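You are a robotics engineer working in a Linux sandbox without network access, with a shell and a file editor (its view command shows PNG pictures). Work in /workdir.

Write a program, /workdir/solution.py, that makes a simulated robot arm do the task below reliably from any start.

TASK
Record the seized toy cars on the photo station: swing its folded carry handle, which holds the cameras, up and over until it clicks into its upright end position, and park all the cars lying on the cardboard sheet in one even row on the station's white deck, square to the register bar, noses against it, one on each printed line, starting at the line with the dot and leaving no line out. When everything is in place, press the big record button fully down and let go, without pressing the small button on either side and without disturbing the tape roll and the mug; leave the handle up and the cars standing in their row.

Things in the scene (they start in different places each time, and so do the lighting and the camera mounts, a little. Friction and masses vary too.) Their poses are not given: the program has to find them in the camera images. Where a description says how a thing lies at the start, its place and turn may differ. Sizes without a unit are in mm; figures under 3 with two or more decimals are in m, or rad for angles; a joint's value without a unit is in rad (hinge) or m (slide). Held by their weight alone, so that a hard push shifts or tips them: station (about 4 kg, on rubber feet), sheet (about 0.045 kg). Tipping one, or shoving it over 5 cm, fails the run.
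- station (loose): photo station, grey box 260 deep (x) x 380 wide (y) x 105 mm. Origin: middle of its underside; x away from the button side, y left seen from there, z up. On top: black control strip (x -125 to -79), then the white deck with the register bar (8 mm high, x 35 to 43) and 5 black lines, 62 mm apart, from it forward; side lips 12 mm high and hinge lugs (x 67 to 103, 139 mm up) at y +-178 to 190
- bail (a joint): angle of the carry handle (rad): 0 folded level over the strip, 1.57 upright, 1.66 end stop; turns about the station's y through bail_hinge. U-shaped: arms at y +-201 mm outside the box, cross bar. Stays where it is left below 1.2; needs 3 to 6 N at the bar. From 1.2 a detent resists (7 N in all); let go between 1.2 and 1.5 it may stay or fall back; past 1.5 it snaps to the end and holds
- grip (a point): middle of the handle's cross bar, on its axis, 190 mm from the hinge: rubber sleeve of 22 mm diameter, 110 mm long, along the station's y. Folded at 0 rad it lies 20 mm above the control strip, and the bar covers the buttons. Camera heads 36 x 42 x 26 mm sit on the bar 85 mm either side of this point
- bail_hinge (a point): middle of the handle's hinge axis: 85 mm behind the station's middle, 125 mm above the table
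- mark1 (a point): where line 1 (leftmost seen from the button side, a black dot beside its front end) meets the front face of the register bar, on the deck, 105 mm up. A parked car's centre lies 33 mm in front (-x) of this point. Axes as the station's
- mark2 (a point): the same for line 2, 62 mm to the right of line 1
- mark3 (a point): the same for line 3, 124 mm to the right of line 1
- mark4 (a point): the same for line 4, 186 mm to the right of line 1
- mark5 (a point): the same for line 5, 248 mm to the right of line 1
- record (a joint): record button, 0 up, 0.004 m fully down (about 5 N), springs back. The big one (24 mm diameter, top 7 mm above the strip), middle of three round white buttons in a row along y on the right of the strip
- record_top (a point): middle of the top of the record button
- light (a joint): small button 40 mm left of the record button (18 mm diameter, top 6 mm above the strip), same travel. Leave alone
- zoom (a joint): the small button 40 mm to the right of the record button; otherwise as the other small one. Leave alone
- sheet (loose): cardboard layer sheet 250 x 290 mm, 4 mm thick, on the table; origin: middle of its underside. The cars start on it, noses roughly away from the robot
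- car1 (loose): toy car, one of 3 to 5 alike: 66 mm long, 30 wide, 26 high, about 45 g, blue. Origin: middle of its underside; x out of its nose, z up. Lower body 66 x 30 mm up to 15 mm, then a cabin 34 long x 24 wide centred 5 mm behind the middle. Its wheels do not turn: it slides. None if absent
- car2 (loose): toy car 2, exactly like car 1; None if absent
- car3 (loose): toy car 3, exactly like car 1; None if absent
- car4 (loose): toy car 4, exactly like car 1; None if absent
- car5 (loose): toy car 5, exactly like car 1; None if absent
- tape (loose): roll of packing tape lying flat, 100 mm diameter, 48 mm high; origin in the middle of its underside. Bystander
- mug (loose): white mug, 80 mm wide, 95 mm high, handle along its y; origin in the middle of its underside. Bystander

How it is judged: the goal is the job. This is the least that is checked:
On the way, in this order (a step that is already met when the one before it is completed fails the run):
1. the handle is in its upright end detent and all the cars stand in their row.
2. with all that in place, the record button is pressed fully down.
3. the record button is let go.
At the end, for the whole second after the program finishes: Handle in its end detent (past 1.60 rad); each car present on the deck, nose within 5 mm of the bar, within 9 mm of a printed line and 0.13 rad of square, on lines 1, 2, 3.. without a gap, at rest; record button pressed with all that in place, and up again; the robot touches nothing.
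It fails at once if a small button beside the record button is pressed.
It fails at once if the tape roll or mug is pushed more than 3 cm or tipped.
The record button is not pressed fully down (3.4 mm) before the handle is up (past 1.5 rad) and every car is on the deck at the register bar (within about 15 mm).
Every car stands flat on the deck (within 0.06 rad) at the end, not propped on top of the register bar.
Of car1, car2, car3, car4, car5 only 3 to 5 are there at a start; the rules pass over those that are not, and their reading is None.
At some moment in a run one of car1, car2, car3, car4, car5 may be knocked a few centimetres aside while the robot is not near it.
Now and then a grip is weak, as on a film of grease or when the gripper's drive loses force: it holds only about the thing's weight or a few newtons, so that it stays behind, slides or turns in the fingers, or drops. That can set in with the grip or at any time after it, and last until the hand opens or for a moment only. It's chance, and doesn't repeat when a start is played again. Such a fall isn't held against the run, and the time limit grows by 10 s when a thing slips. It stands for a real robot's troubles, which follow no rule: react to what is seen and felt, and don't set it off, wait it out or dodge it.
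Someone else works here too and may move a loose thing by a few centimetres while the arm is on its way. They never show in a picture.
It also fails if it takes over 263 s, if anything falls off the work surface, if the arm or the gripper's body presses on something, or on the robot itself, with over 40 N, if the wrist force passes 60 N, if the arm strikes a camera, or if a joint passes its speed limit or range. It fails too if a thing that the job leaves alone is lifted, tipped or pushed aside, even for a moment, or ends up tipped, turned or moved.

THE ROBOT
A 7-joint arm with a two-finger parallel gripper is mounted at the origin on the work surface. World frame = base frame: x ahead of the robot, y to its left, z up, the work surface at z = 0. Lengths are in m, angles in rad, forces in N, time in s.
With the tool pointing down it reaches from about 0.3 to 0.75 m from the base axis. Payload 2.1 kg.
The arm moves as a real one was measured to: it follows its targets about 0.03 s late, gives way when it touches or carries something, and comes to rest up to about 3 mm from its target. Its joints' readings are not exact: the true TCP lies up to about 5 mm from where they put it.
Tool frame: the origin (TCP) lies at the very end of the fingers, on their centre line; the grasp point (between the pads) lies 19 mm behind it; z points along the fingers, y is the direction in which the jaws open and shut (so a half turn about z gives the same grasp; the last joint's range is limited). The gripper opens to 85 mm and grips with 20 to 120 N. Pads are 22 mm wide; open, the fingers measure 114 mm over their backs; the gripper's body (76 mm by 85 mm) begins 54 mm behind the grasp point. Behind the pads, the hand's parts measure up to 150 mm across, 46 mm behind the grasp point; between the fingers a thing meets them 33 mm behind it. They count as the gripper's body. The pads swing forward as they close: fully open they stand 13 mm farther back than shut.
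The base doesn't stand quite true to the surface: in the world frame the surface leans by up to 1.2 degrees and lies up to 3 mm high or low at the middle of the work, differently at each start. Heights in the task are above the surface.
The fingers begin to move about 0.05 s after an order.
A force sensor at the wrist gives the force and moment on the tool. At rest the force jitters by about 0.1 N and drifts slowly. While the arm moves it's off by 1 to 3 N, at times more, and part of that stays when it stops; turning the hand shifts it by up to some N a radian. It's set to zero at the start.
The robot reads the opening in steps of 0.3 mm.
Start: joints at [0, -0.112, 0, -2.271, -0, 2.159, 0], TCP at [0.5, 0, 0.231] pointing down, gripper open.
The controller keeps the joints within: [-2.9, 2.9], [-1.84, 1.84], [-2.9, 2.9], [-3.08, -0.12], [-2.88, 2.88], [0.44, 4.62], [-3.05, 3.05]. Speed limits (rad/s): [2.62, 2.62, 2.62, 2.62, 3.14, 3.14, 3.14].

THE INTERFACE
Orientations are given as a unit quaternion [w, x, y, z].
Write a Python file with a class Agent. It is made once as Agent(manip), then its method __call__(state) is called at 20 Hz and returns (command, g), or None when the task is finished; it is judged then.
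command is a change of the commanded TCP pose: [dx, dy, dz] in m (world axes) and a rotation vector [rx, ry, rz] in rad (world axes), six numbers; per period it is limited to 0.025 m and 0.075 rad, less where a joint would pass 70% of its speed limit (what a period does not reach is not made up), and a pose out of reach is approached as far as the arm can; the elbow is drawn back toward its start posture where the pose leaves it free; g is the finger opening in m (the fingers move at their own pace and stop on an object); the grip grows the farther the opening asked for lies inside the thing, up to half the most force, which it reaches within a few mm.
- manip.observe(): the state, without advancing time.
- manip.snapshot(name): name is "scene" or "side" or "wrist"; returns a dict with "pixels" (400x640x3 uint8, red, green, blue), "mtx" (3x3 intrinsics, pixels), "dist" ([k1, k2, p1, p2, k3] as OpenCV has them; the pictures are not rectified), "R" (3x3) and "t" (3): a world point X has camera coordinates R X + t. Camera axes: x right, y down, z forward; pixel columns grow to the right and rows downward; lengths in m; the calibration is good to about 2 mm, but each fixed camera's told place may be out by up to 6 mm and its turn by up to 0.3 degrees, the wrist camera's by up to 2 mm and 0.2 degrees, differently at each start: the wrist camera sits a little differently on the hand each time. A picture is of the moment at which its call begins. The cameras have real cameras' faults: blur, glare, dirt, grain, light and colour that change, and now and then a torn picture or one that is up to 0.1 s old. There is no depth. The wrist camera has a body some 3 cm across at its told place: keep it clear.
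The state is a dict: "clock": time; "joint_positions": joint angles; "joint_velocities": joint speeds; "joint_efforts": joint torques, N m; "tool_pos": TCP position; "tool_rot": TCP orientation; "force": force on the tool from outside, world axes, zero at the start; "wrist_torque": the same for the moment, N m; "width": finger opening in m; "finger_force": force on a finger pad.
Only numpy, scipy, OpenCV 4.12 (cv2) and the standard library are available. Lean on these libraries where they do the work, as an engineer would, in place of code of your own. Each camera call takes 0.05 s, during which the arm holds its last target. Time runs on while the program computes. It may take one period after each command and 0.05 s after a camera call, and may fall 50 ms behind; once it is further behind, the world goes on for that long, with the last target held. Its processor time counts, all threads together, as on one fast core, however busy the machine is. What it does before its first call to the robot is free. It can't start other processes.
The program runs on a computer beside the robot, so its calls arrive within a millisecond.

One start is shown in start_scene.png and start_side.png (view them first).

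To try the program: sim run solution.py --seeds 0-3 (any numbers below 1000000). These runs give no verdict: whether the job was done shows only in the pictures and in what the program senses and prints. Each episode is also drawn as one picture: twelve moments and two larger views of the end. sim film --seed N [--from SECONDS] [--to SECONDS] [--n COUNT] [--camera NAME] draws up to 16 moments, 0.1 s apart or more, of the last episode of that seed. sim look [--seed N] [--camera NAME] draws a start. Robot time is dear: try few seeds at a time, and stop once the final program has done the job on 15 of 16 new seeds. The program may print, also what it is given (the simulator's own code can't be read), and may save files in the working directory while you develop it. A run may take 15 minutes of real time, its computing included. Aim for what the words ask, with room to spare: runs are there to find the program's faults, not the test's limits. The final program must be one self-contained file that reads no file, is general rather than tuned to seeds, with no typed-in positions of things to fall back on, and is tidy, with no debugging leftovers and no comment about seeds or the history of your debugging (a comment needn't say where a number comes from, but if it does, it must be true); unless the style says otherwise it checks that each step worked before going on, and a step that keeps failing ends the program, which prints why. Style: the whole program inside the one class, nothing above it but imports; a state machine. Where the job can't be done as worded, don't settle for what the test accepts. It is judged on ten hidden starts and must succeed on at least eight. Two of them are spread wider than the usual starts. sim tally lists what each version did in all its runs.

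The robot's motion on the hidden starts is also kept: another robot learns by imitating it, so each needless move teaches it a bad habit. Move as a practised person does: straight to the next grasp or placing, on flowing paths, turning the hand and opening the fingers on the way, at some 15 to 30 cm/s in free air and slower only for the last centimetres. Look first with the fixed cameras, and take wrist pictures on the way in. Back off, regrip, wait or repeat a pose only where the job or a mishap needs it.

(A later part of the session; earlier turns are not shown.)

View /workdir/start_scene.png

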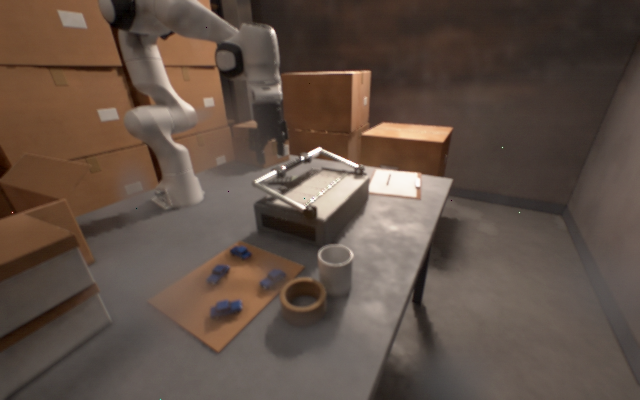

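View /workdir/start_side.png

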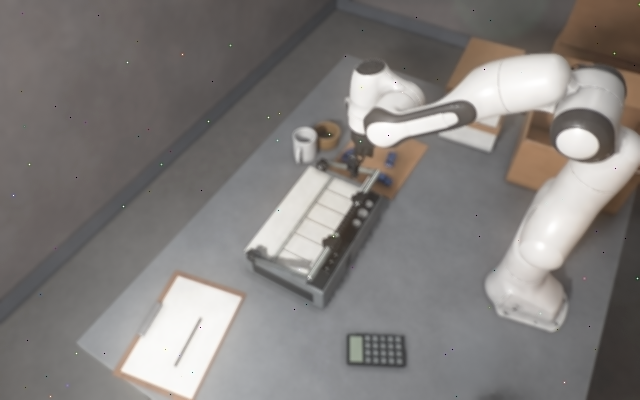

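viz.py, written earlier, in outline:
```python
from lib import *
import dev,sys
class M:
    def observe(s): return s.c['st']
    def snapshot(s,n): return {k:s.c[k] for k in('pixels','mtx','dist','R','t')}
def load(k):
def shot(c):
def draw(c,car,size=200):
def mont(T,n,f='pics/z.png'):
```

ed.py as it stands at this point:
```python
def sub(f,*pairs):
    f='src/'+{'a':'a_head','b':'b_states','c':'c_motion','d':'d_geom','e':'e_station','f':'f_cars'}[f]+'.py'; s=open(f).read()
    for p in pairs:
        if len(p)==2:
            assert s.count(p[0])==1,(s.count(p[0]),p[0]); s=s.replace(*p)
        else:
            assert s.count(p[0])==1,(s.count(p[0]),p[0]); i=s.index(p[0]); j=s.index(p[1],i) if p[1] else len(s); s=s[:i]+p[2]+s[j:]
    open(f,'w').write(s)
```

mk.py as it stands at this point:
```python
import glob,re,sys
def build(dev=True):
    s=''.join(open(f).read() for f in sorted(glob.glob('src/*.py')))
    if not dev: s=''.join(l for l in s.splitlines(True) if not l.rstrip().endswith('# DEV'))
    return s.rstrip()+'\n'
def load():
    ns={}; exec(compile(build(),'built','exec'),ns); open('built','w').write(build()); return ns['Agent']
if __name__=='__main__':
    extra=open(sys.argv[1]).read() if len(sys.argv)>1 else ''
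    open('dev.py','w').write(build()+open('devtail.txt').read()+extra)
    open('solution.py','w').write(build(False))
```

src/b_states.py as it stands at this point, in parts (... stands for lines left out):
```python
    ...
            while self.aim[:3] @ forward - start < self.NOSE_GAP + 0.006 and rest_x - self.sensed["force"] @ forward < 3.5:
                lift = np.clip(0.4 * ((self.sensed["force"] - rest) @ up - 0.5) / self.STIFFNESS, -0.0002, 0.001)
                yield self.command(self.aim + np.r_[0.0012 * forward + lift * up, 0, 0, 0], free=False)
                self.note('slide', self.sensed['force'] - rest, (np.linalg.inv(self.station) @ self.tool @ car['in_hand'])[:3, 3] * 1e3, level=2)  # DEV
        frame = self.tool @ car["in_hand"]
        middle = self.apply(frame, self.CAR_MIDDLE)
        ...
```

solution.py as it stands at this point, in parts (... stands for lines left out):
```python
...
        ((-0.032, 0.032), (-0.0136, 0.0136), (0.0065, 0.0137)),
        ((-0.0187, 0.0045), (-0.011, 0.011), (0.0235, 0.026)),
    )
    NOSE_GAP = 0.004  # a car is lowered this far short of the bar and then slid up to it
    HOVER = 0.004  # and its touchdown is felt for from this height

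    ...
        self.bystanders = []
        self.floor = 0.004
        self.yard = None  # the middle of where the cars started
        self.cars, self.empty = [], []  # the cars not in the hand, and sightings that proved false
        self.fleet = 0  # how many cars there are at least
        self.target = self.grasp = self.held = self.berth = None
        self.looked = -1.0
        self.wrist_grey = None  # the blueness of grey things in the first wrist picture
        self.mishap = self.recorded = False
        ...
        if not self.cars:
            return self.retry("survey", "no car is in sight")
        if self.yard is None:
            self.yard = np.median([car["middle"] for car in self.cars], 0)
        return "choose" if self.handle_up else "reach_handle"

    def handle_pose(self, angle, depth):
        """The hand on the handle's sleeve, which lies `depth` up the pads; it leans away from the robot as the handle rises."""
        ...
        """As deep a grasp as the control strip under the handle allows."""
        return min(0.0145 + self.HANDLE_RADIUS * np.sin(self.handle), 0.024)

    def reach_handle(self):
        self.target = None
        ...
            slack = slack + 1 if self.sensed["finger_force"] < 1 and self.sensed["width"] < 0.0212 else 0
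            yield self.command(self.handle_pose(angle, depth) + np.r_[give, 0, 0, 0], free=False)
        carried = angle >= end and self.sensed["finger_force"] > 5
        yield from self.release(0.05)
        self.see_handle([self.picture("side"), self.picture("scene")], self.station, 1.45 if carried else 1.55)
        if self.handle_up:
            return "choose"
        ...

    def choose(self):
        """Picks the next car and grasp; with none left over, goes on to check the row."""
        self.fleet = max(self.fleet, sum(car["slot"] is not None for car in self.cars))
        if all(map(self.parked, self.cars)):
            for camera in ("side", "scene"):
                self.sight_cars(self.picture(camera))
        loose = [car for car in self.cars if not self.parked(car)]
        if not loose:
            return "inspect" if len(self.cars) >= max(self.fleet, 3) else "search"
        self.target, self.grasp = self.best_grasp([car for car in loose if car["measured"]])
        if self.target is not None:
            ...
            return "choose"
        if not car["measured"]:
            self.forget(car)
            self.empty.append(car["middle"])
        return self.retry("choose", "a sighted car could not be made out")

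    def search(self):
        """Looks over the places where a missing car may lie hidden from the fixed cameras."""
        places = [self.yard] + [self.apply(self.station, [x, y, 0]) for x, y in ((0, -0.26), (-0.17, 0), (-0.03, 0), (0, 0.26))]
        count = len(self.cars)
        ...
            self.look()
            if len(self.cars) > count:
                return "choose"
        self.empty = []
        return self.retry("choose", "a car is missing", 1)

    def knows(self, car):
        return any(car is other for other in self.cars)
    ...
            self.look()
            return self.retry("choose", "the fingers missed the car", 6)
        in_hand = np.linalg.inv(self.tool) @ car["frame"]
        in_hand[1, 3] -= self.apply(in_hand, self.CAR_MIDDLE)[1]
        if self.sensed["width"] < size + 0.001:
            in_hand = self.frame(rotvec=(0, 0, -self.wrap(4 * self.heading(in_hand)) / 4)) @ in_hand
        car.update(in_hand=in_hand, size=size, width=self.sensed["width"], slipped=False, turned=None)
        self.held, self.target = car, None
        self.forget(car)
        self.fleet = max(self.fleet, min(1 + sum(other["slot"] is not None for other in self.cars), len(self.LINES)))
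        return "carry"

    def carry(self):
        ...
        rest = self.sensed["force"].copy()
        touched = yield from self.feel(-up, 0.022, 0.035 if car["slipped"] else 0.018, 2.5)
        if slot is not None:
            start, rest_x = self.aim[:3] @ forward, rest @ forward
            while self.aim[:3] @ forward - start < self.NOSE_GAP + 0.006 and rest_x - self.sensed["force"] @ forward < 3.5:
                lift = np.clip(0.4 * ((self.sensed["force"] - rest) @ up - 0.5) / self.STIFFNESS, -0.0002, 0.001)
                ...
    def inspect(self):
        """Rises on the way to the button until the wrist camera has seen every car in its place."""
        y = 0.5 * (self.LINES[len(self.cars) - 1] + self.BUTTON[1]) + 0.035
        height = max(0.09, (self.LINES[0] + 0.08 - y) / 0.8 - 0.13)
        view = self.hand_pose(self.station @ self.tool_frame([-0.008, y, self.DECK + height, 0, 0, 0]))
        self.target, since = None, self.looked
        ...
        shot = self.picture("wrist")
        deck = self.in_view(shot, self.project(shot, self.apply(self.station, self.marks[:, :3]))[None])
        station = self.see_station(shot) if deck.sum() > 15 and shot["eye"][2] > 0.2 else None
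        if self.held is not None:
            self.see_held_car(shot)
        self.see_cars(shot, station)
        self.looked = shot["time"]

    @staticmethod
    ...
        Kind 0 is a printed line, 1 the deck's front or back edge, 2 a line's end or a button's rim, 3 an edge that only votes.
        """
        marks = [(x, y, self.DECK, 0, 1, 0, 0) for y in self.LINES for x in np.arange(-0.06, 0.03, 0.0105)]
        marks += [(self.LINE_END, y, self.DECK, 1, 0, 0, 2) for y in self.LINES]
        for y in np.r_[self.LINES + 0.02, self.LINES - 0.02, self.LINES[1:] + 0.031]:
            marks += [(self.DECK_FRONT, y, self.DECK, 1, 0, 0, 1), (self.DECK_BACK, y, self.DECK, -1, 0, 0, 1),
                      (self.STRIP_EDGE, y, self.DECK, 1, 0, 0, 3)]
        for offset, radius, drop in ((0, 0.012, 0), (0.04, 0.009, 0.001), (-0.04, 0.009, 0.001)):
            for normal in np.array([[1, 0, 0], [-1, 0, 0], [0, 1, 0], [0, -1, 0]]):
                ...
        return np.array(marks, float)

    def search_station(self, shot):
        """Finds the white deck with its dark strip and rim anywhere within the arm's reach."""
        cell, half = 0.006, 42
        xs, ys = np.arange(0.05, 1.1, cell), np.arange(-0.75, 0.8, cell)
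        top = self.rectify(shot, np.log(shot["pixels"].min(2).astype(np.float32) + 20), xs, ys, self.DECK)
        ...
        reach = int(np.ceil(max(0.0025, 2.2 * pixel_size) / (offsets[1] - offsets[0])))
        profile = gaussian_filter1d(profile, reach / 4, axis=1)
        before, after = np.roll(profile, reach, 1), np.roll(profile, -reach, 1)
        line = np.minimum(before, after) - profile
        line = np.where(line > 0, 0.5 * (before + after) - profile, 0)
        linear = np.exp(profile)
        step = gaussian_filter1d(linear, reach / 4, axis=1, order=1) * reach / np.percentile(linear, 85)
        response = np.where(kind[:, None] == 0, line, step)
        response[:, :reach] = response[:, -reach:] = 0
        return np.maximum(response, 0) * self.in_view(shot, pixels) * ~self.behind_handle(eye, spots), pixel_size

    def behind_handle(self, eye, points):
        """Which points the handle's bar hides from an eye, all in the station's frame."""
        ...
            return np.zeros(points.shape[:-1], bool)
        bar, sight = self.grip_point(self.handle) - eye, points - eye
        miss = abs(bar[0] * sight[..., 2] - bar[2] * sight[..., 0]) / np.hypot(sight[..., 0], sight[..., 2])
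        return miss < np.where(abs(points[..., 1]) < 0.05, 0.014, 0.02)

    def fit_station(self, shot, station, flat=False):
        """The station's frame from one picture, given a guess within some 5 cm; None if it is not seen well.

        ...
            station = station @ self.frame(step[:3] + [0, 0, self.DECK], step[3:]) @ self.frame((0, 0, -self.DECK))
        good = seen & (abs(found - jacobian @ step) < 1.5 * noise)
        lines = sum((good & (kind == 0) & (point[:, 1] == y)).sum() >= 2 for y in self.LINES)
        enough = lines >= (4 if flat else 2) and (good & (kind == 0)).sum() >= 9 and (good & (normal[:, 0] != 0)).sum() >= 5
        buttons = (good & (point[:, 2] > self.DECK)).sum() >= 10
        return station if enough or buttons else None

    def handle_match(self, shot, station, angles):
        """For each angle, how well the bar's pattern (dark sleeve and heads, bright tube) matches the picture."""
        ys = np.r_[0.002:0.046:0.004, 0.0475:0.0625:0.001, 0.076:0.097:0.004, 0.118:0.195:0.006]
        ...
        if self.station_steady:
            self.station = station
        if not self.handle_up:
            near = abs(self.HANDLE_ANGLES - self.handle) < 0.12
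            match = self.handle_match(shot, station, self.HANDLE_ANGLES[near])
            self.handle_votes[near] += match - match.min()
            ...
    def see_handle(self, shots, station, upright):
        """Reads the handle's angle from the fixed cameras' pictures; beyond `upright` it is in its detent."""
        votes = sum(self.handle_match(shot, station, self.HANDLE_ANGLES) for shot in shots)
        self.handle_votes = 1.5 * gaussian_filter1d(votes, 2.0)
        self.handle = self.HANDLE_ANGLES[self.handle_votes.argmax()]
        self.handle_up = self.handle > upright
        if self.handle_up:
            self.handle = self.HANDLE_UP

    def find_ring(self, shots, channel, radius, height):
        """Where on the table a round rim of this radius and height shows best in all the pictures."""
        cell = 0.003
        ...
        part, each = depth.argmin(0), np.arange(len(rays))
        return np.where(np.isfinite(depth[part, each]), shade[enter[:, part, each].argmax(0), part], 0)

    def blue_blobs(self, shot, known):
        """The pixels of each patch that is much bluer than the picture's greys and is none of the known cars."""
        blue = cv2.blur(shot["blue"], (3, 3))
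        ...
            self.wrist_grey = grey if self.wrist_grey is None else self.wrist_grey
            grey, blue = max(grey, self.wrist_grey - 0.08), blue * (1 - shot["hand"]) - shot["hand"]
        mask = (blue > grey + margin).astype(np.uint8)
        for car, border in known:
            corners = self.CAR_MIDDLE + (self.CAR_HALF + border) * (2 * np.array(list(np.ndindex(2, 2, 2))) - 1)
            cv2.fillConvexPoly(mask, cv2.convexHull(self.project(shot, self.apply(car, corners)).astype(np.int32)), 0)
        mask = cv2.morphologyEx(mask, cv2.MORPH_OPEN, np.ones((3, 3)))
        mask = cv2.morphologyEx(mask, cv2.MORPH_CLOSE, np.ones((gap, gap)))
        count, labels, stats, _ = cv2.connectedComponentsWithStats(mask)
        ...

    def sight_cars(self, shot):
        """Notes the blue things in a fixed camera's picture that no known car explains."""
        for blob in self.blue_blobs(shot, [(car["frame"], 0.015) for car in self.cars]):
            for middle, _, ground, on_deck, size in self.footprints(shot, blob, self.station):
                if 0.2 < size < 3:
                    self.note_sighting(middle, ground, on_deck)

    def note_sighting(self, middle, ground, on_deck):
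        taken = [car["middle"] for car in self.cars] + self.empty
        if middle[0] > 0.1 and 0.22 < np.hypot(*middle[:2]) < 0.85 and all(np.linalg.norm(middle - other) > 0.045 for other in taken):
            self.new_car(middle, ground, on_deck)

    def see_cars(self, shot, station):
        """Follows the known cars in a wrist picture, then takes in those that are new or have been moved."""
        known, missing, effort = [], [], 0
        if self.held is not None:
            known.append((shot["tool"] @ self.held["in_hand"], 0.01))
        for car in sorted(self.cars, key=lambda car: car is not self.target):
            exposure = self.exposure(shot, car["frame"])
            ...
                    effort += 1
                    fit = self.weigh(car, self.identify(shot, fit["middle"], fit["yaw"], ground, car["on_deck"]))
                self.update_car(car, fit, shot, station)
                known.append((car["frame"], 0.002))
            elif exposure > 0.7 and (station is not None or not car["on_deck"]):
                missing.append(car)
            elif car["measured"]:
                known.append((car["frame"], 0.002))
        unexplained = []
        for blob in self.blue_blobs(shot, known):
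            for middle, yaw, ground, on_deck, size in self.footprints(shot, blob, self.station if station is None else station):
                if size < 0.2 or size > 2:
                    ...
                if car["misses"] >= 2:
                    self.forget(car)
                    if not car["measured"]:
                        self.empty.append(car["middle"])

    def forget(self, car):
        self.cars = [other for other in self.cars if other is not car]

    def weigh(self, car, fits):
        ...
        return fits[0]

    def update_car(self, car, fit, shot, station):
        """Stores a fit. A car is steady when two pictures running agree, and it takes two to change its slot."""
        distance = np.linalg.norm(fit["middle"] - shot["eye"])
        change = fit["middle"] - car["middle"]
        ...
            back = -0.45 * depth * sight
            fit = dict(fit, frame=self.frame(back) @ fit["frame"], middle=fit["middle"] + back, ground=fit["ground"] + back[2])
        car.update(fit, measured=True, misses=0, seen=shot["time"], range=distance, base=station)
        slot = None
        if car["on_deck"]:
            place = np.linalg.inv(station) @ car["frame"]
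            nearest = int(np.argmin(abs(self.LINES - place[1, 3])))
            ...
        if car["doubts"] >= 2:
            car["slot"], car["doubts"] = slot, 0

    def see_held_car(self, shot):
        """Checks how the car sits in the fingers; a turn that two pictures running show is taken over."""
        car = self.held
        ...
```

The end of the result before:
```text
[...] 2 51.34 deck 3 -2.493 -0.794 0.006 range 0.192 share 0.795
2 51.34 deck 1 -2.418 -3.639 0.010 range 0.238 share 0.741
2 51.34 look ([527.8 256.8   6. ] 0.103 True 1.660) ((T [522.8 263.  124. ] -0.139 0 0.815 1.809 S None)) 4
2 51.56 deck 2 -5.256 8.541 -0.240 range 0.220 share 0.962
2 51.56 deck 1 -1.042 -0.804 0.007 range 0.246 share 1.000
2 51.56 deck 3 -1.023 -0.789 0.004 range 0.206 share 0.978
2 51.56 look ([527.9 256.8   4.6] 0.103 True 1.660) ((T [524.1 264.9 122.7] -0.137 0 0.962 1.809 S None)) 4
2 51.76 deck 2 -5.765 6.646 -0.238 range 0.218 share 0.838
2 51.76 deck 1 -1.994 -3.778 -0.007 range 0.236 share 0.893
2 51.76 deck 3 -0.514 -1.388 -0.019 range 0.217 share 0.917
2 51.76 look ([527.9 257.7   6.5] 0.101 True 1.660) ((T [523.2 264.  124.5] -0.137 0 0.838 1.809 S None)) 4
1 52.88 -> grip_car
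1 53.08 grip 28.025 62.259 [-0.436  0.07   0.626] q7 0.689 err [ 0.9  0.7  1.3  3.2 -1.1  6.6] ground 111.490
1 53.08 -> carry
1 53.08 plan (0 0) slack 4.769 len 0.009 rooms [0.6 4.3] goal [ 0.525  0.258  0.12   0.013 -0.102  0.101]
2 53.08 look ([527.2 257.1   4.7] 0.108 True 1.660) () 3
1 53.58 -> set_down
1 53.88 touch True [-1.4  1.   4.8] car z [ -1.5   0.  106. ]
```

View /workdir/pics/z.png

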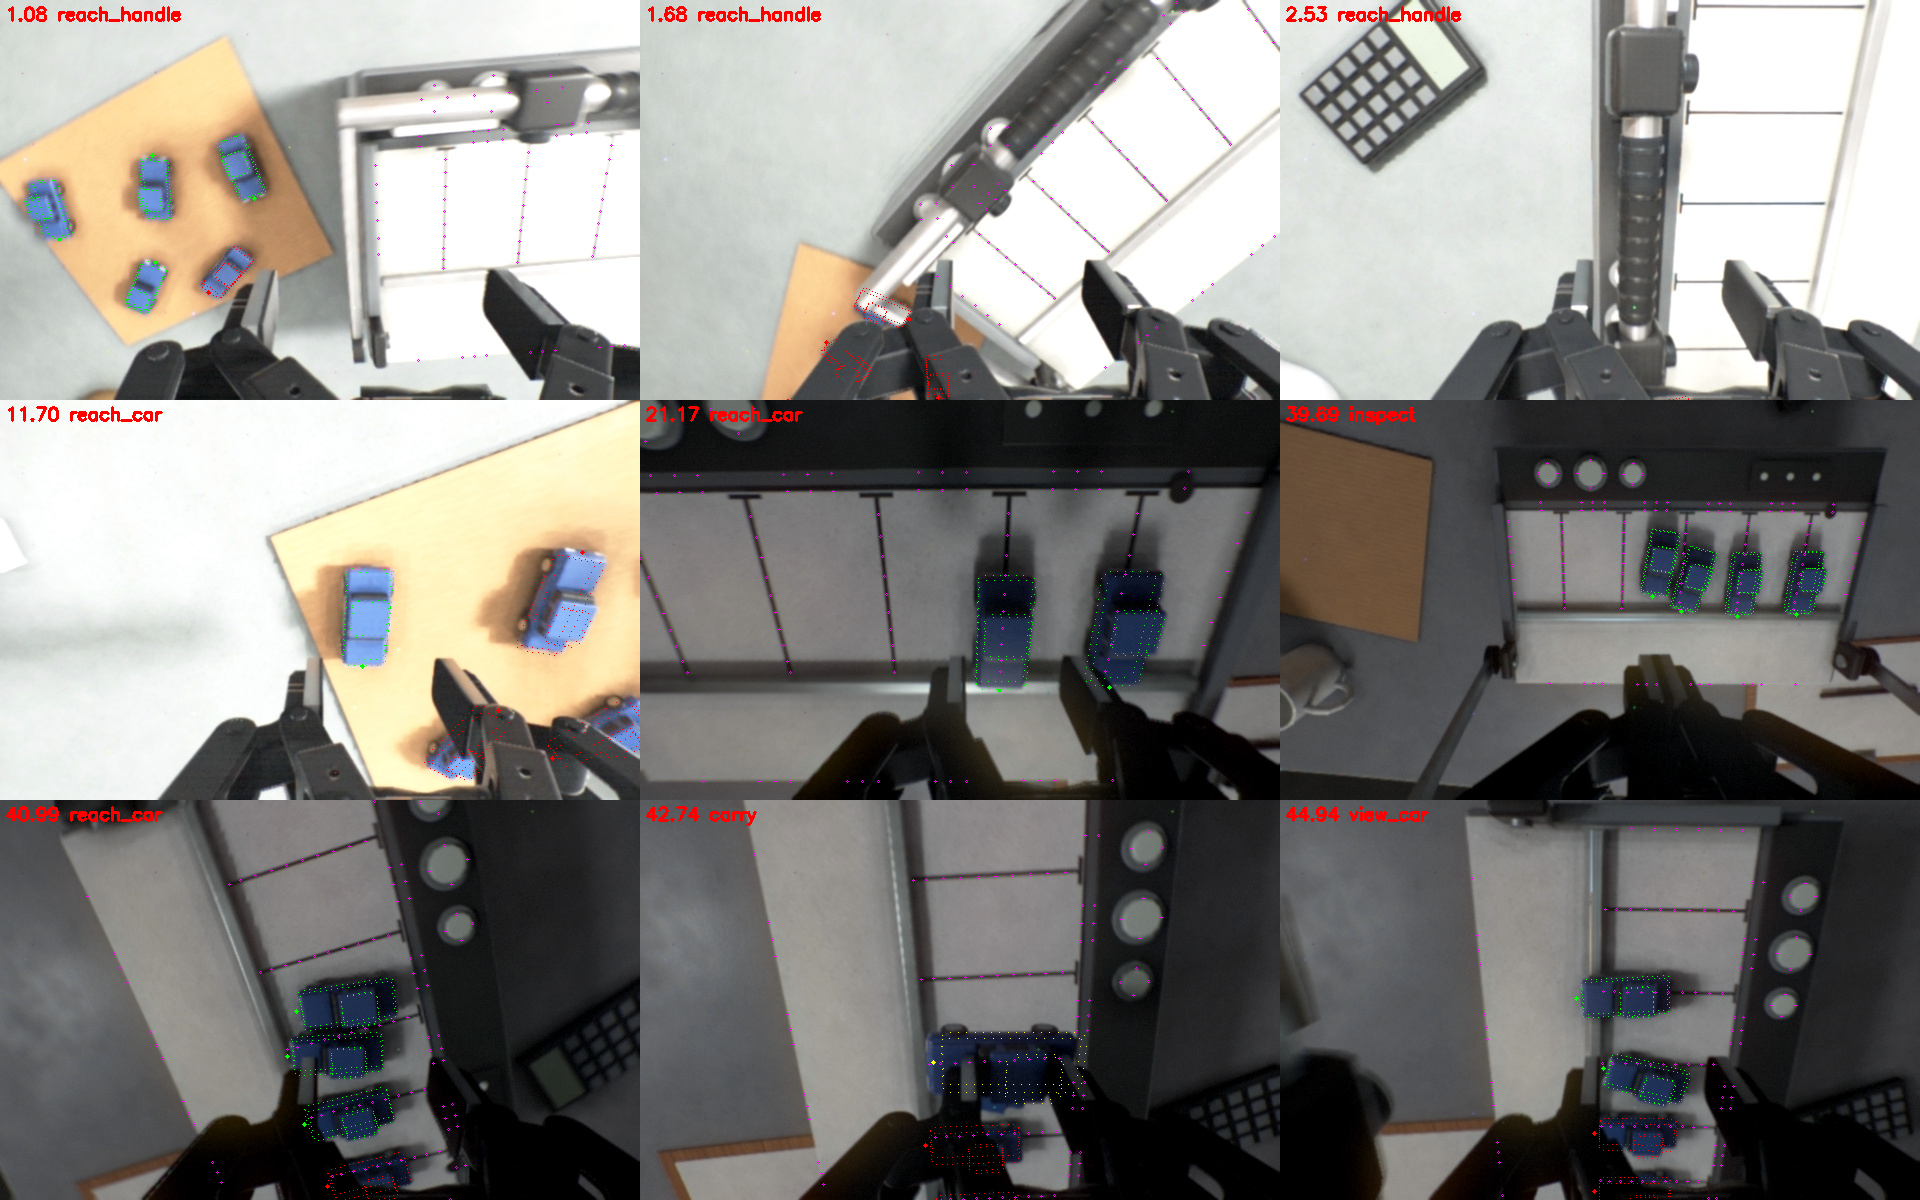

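```bash
cd /workdir; awk '$2>35.5 && $2<38.2' runs/6.txt | cut -c1-150;  awk '$2>45.2' runs/6.txt | grep -v -E 'slide|press \['| cut -c1-130 | head -70; python3 - <<'E'
from viz import *
T=[]
log,pics=load(6); T+=[overlay(min([c for c in pics if c['name']=='wrist'],key=lambda c:abs(c['time']-t))) for t in (35.9,37.6,47.3,48,50,52)]
mont(T,3)
E
```

View /workdir/pics/z.png

```text
1 36.21 -> set_down
1 36.91 touch True [-1.216  0.186  3.529] car z [ -1.9 -61.9 110.6]
2 36.96 slide [-0.866  0.462  2.539] [ -1.2 -61.9 110.7]
2 37.01 slide [-0.642  0.561  1.574] [ -0.7 -61.9 111. ]
2 37.06 slide [-0.643  0.697  0.571] [  0.2 -61.9 111.1]
2 37.11 slide [-5.1  0.5  3.8] [  1.1 -61.9 110.9]
1 37.26 -> choose
1 37.26 -> reach_car
1 37.26 plan (0 0) slack 7.038 len 0.567 rooms [ 3.1 10.8] goal [ 0.433 -0.324  0.    -0.01   0.099 -3.04 ]
2 37.71 deck 1 -0.414 3.599 0.059 range 0.258 share 0.857
2 37.71 deck 2 -0.213 1.169 -0.012 range 0.227 share 1.000
2 37.71 deck 3 -0.754 1.469 0.009 range 0.212 share 0.977
2 37.71 look ([617.8 105.8   2.2] -0.058 True 1.660) () 5
1 45.22 touch True [-1.04  -0.007  3.226] car z [  -2.1 -123.5  104.6]
1 45.62 -> choose
1 45.62 -> view_car
1 45.62 plan (0 0) slack 16.130 len 0.794 rooms [  3.3 154.4] goal [ 0.165  0.573  0.145  0.     0.    -0.054]
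2 46.12 deck 2 -0.435 2.785 0.053 range 0.255 share 0.821
2 46.12 deck 3 -0.458 0.864 -0.024 range 0.224 share 1.000
2 46.12 deck 4 -1.030 0.767 0.005 range 0.208 share 0.930
2 46.12 look ([617.2 105.3   1.5] -0.057 True 1.660) () 6
2 46.72 deck 2 2.283 0.466 -0.011 range 0.270 share 0.727
2 46.72 look ([617.9 105.6   3.1] -0.066 True 1.660) () 6
2 47.37 look ([620.7 102.9  -0.8] -0.071 False 1.660) () 6
2 47.97 look None () 6
2 48.52 look None () 6
2 48.72 look None () 5
1 48.72 -> choose
1 48.72 -> inspect
1 48.72 plan (0 0) slack 67.510 len 0.645 rooms [159.9  83.5] goal [ 0.605  0.031  0.326  0.004 -0.001 -0.066]
2 49.27 look None () 5
2 49.87 look None () 5
2 50.47 deck 3 1.254 2.539 -0.014 range 0.428 share 0.794
2 50.47 deck 4 -4.536 1.240 -0.108 range 0.452 share 0.714
2 50.47 look ([619.8 106.7  -2.4] -0.073 True 1.660) () 5
2 51.12 deck 0 -1.129 2.913 0.028 range 0.384 share 0.947
2 51.12 deck 2 -1.922 2.143 0.006 range 0.358 share 1.000
2 51.12 deck 3 -1.887 2.024 -0.005 range 0.361 share 0.919
2 51.12 deck 4 -1.874 2.136 0.012 range 0.374 share 1.000
2 51.12 look ([619.2 107.1   2.1] -0.060 False 1.660) () 5
2 51.37 deck 0 -0.408 6.718 0.045 range 0.402 share 0.926
2 51.37 deck 1 -0.442 5.306 0.029 range 0.378 share 0.944
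2 51.37 deck 2 0.044 3.443 0.016 range 0.364 share 0.972
2 51.37 deck 3 -1.344 2.548 0.004 range 0.360 share 0.891
2 51.37 deck 4 -1.082 1.173 0.008 range 0.368 share 0.953
2 51.37 look ([620.4 105.   -1.9] -0.060 False 1.660) () 5
1 51.37 -> press
1 51.37 plan (0 0) slack 2.000 len 0.291 rooms [117.7  -2.5] goal [ 0.508  0.019  0.112  0.002 -0.    -0.073]
2 51.77 deck 0 -0.332 3.007 0.033 range 0.422 share 0.964
2 51.77 deck 1 -0.500 2.459 0.027 range 0.392 share 0.926
2 51.77 deck 2 -0.479 1.979 0.020 range 0.371 share 0.946
2 51.77 deck 3 -1.100 1.544 0.004 range 0.359 share 0.974
2 51.77 deck 4 -1.042 1.354 -0.013 range 0.358 share 0.949
2 51.77 look ([618.9 105.7   3. ] -0.059 False 1.660) () 5
2 52.22 look ([618.2 105.6   4.4] -0.063 True 1.660) () 5
2 52.42 look ([617.7 105.6   4.9] -0.062 True 1.660) () 5
2 52.62 look ([617.5 105.    4.3] -0.064 True 1.660) () 5
1 53.37 row () [0.028 0.179 0.183 0.267 0.339]
1 54.67 row () [0.034 0.178 0.156 0.23  0.255]
1 54.67 -> finish
1 54.67 -> None
```

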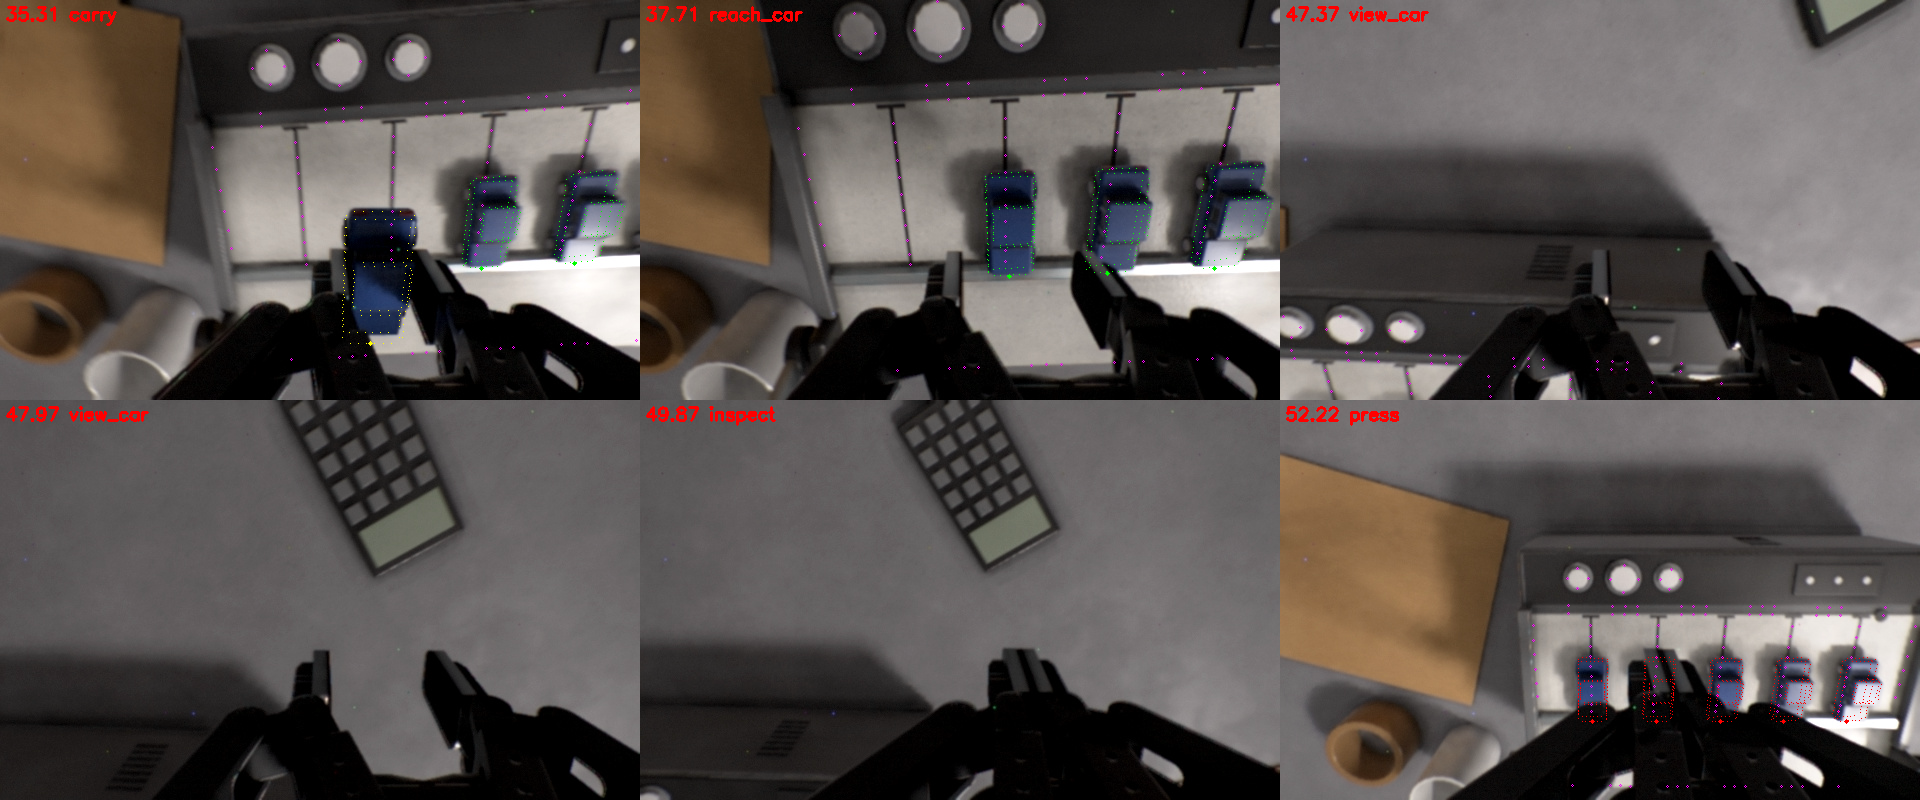

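```bash
cd /workdir; python3 - <<'E'
from ed import sub
sub('e',
('''        marks += [(self.LINE_END, y, self.DECK, 1, 0, 0, 2) for y in self.LINES]
''','''        marks += [(self.LINE_END, y, self.DECK, 1, 0, 0, 2) for y in self.LINES]
        for y in self.LINES[1:] + 0.031:
            marks += [(self.BAR_FACE, y, self.DECK, -1, 0, 0, 3), (self.BAR_FACE + 0.008, y, self.DECK + 0.008, 1, 0, 0, 3)]
'''),
('''        line = np.minimum(before, after) - profile
''','''        response = np''','''        linear = np.exp(profile)
        white = np.percentile(linear, 85)
        flank = np.minimum(before, after)
        line = np.minimum(0.5 * (before + after) - profile, 2 * (flank - profile)) * np.minimum(np.exp(flank) / (0.6 * white), 1) ** 2
        step = gaussian_filter1d(linear, reach / 4, axis=1, order=1) * reach / white
'''),
('''        return miss < np.where(abs(points[..., 1]) < 0.05, 0.014, 0.02)''','''        return miss < np.where(abs(points[..., 1]) < 0.05, 0.013, 0.018)'''),
('''    def fit_station(''','''        trust = ''','''    def vote_station(self, shot, station, reach, turn):
        """Shifts and turns a guess, by at most this much, to where most of the marks find their edges."""
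        point, normal, kind = self.marks[:, :3], self.marks[:, 3:6], self.marks[:, 6]
        offsets = np.arange(-reach - 0.025, reach + 0.0251, 0.001)
        response, _ = self.mark_responses(shot, station, offsets)
        votes = np.tanh(response / np.where(kind == 0, 0.08, 0.2)[:, None]) * np.where(point[:, 0] == self.LINE_END, 2, 1)[:, None]
        votes = gaussian_filter1d(cv2.dilate(votes, np.ones((1, 3))), 1.0, axis=1)
        shifts, turns = np.arange(-reach, reach + 1e-6, 0.001), np.arange(-turn, turn + 1e-6, 0.01)
        moved = turns[:, None, None] * np.cross(point, normal)[:, 2, None] + normal.sum(1)[:, None] * shifts
        index = np.clip(np.rint((moved - offsets[0]) / 0.001).astype(int), 0, len(offsets) - 1)
        tally = votes[np.arange(len(point))[:, None], index]
        for_x, for_y = (tally[:, normal[:, axis] != 0].sum(1) - 40 * abs(shifts) for axis in (0, 1))
        best = np.argmax(for_x.max(1) + for_y.max(1))
        return self.frame((shifts[for_x[best].argmax()], shifts[for_y[best].argmax()], 0), (0, 0, turns[best]))

    def fit_station(self, shot, station, flat=False):
        """The station's frame from one picture, given a guess within a few centimetres; None if it is not seen well.

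        The marks vote twice, since the lines' ends only count once the lines are found; a robust least-squares
        fit to the nearest edges follows.
        """
        point, normal, kind = self.marks[:, :3], self.marks[:, 3:6], self.marks[:, 6]
        first = self.vote_station(shot, station, 0.028 if flat else 0.068, 0.18)
        first[0, 3] = 0.0
        station = station @ first @ self.vote_station(shot, station @ first, 0.028 if flat else 0.05, 0.01)
'''),
('''        enough = lines''','''    def handle_match''','''        depth = (good * (normal[:, 0] != 0) * np.where(point[:, 0] == self.LINE_END, 2, 1)).sum()
        buttons = (good & (point[:, 2] > self.DECK)).sum()
        enough = lines >= 2 and (good & (kind == 0)).sum() >= (5 if buttons >= 8 else 9) and depth >= (10 if flat else 4)
        return station if enough or buttons >= 11 else None

'''),
('''        self.handle_votes = 1.5''','''    def find_ring''','''        if self.handle is not None:
            votes -= 0.5 * np.minimum(abs(self.HANDLE_ANGLES - self.handle), 1.5)
        self.handle_votes = gaussian_filter1d(votes, 2.0)
        self.handle = self.HANDLE_ANGLES[self.handle_votes.argmax()]
        self.handle_up = self.handle > upright
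        self.note('handle seen at', self.handle, votes.max())  # DEV
        if self.handle_up:
            self.handle = self.HANDLE_UP

'''),
("abs(self.HANDLE_ANGLES - self.handle) < 0.12","abs(self.HANDLE_ANGLES - self.handle) < 0.15"),
('''        """Finds the white deck with its dark strip and rim anywhere within the arm's reach."""
''','''        """Finds the white deck with its dark strip and rim: near where it was, or anywhere within the arm's reach."""
        station = None if self.station is None else self.fit_station(shot, self.station, flat=True)
        if station is not None:
            return station
'''),
)
sub('d',('''            self.see_held_car(shot)
''','''            self.see_held_car(shot)
            self.draw_car(shot, shot["hand"], shot["tool"] @ self.held["in_hand"], 0.007, 1.0)
'''))
sub('f',
('''    def blue_blobs(''','''    def draw_car(self, shot, image, frame, border, value):
        corners = self.CAR_MIDDLE + (self.CAR_HALF + border) * (2 * np.array(list(np.ndindex(2, 2, 2))) - 1)
        if (self.apply(frame, self.CAR_MIDDLE) - shot["eye"]) @ shot["R"][2] > 0.07:
            cv2.fillConvexPoly(image, cv2.convexHull(self.project(shot, self.apply(frame, corners)).astype(np.int32)), value)

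    def blue_blobs('''),
("def blue_blobs(self, shot, known):","def blue_blobs(self, shot, known, border):"),
('''        for car, border in known:''','''        mask = cv2.morphologyEx(mask, cv2.MORPH_OPEN''','''        for car in known:
            self.draw_car(shot, mask, car["frame"], border, 0)
'''),
('[(car["frame"], 0.015) for car in self.cars])','self.cars, 0.015)'),
('''        if self.held is not None:
            known.append((shot["tool"] @ self.held["in_hand"], 0.01))
''',''),
('''                known.append((car["frame"], 0.002))
            elif exposure''','''                known.append(car)
            elif exposure'''),
('known.append((car["frame"], 0.002))','known.append(car)'),("self.blue_blobs(shot, known):","self.blue_blobs(shot, known, 0.002):"),
('''        taken = [car''','''    def see_cars''','''        """Records a sighting, if it is somewhere new that a car can have got to."""
        taken = [car["middle"] for car in self.cars] + self.empty
        plausible = self.yard is None or on_deck or np.linalg.norm(middle - self.yard) < 0.3 or len(self.cars) < self.fleet
        if (plausible and (self.yard is None or len(self.cars) < len(self.LINES)) and middle[0] > 0.1
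                and 0.22 < np.hypot(*middle[:2]) < 0.85 and all(np.linalg.norm(middle - other) > 0.045 for other in taken)):
            self.new_car(middle, ground, on_deck)

'''),
('''                        self.empty.append(car["middle"])
''','''                        self.empty.append(car["middle"])
        loose = sum(car["seen"] == shot["time"] and car["steady"] and not car["on_deck"] for car in self.cars)
        placed = len({car["slot"] for car in self.cars} - {None})
        self.fleet = min(max(self.fleet, loose + placed + (self.held is not None)), len(self.LINES))
'''),
('''        slot = None
        if car["on_deck"]''','''    def see_held_car''','''        slot, excess = None, np.inf
        if car["on_deck"]:
            place = np.linalg.inv(station) @ car["frame"]
            line = int(np.argmin(abs(self.LINES - place[1, 3])))
            errors = place[0, 3] + self.CAR_HALF[0] - self.BAR_FACE, place[1, 3] - self.LINES[line], self.heading(place)
            self.note('deck', line, errors[0] * 1e3, errors[1] * 1e3, errors[2], 'range', distance, 'share', fit['share'], level=2)  # DEV
            excess = (np.abs(errors) / self.TOLERANCE).max()
            if car["roll"] == 0 and excess < (1.5 if distance > 0.4 and car["slot"] == line else 1):
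                slot = line
        elif car["steady"] and distance < self.CLOSE:
            self.floor += 0.3 * (car["ground"] - self.floor)
        car["doubts"] = 0 if slot == car["slot"] else car["doubts"] + (0.7 if 1 < excess < 1.6 else 1)
        if car["doubts"] >= 2:
            car["slot"], car["doubts"] = slot, 0

'''),
("and it takes two to change its slot.","and it takes two or three to change its slot."))
sub('a',("    NOSE_GAP =","    TOLERANCE = (0.004, 0.007, 0.1)  # of a parked car: from the bar, from its line, from square\n    NOSE_GAP ="))
sub('b',
('''            self.yard = np.median([car["middle"] for car in self.cars], 0)
''','''            self.yard = np.median([car["middle"] for car in self.cars], 0)
            self.cars = [car for car in self.cars if car["measured"] or np.linalg.norm(car["middle"] - self.yard) < 0.3]
'''),
('''        self.fleet = max(self.fleet, sum(car["slot"] is not None for car in self.cars))
''',''),
('''        self.fleet = max(self.fleet, min(1 + sum(other["slot"] is not None for other in self.cars), len(self.LINES)))
''',''),
('len(self.cars) >= max(self.fleet, 3) else','len(self.cars) >= self.fleet else'),("self.fleet = 0 ","self.fleet = 3 "),
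('''        in_hand[1, 3] -= self.apply(in_hand, self.CAR_MIDDLE)[1]
        if self.sensed["width"] < size + 0.001:
            in_hand = self.frame(rotvec=(0, 0, -self.wrap(4 * self.heading(in_hand)) / 4)) @ in_hand
''','''        if self.sensed["width"] < size + 0.001:
            in_hand = self.frame(rotvec=(0, 0, -self.wrap(4 * self.heading(in_hand)) / 4)) @ in_hand
        in_hand[1, 3] -= self.apply(in_hand, self.grasp["point"])[1]
'''),
('''            start, rest_x = self''','''                self.note('slide''','''            for step in range(1, 10):
                resistance = (rest - self.sensed["force"]) @ forward
                if resistance > (3.5 if 0.0012 * step > self.NOSE_GAP + 0.002 else 9):
                    break
                lift = np.clip(0.4 * ((self.sensed["force"] - rest) @ up - 0.5) / self.STIFFNESS, -0.0002, 0.001)
                yield self.command(self.aim + np.r_[0.0012 * forward + lift * up, 0, 0, 0], free=False)
'''),
('''        self.empty = []
        return self.retry("choose", "a car is missing", 1)''','''        self.empty = []
        if not self.mishap:
            self.fleet = max(count, 3)
        return self.retry("choose", "a car is missing", 1)'''),
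("(self.LINES[0] + 0.08 - y) / 0.8 - 0.13)","(self.LINES[0] + 0.055 - y) / 0.85 - 0.125)"),
('''        yield from self.release(0.05)
''','''        self.handle = angle if carried else max(self.handle, angle - 0.3)
        yield from self.release(0.05)
'''),
)
E
python3 mk.py; cat > t16.py <<'E'
# station fit robustness: random displaced guesses against the run's final estimate
from viz import *
rng=np.random.default_rng(0)
for k in map(int,sys.argv[1:]):
    log,pics=load(k); W=[c for c in pics if c['name']=='wrist']
    ref=np.median([c['station'] for c in W if c.get('station') is not None and c['time']>5],0) if k!=4 else np.median([c['station'] for c in load(1)[1] if c.get('station') is not None],0)
    ref=a.frame(ref[:3,3],(0,0,a.heading(ref))); a.handle=None; a.station=None; S=a.search_station(shot(pics[0])); a.handle=None; a.see_handle([shot(pics[0]),shot(pics[1])],S,1.55); h=a.handle
    print(k,'side',(np.linalg.inv(ref)@S)[:2,3]*1e3,h); o=''; tt=[]
    for c in W[1:110]:
        if c['state']=='survey' or not(c['state']=='reach_handle' or c.get('station') is not None): continue
        a.handle=h if c['state']=='reach_handle' or k==4 else 1.66; s=shot(c)
        if c.get('held'): a.draw_car(s,s['hand'],s['tool']@c['held']['in_hand'],.007,1.)
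        o+=' ' if c['state']!='reach_handle' else ' H'
        for i in range(3):
            an=rng.uniform(0,6.28); g=ref@a.frame((.04*np.cos(an)*(i>0),.04*np.sin(an)*(i>0),0),(0,0,rng.uniform(-.1,.1)*(i>0)))
            t=time.time(); f=a.fit_station(s,g); tt.append(time.time()-t)
            e=None if f is None else abs(a.apply(np.linalg.inv(ref)@f,[0,0,.105])-[0,0,.105])[:2].max()
            o+='-' if f is None else '.' if e<.0045 else f'<{e*1e3:.0f}>'
    print(o,np.median(tt))
E
python3 t16.py 0 2 3 4 5 6
```

```text
0 side [-8.06 -0.4 ] 0.0
 H.<6><6> H... H..<5> H.<6>. ... ... .-. ... ... ... ... ... ... ... ... ... ... ... ... ... ... ... ... ... ... ... ... ... ... ... ... ... .-- ... ... ... ... ... ... ... ... ... ... .<63><63> <5><5><5> ..<63> 0.04574441909790039
2 side [-0.58 -3.34] 0.2
 H... H... H... H... ... <5><5><5> ... ... ... ... ... <5><5><5> ... ... ... ... ... ... ... ... ... ... <6>-- ... ... ... ... ... ... ... ... ... ... ... ... ... ... ... ... ... ... ... ... ... ... ... ... ... ... ... ... 0.042438507080078125
3 side [1.33 0.28] 0.1
 H... H... H... H... <7><6><6> <5><5>. <8><8><8> ... ... ... ... ... ... ... ... ... ... ... ... ... ... ... ... ... ... ... ... ... ... ... ... ... ... ... ... ... ... ... ... ... ... ... 0.04347097873687744
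4 side [-10.74  -1.83] 0.2
 H..<34> H... H<6>.. H... H<7>.. H... H..<66> H..<66> H... H... H... H..<66> H... H... H... H... H... H... H... H.<27>- H... H.<26>. H..<8> H... H... H... H..- H... ... ... ... ... ... --- ... --- --- --- <5><5><5> <9><8><9> <8><8><55> -<54><8> <55><55><55> <56><28><56> 0.04119694232940674
5 side [-7.66 -1.02] 0.0
 H.<7><7> H.<11><5> H.<5><5> H... ... ... ... ... ... ... ... ... ... ... ... ... ... ... ... ... ... ... ... ... ... ... ... ... ..<63> ... ... ... ... ... ... ... ... ... ... ... ... ... ... ... ... .<63>. ... ... ... .<62>. ... ... ... ... ... ... 0.04541897773742676
6 side [13.68 -2.85] 0.18
 H<16>.<16> H<17>.<6> H<16>.<16> H<10><10><10> H<6><6><6> ... ... ... --- ... ... ... ... ... ... ... ... ... ... ... ... ... ... <5><5><5> ... ... ... ... ... ... ... ... ... ... ... ... ... .-<12> ... ... .-<42> ... ... ... ... ... ... 0.04286623001098633
```

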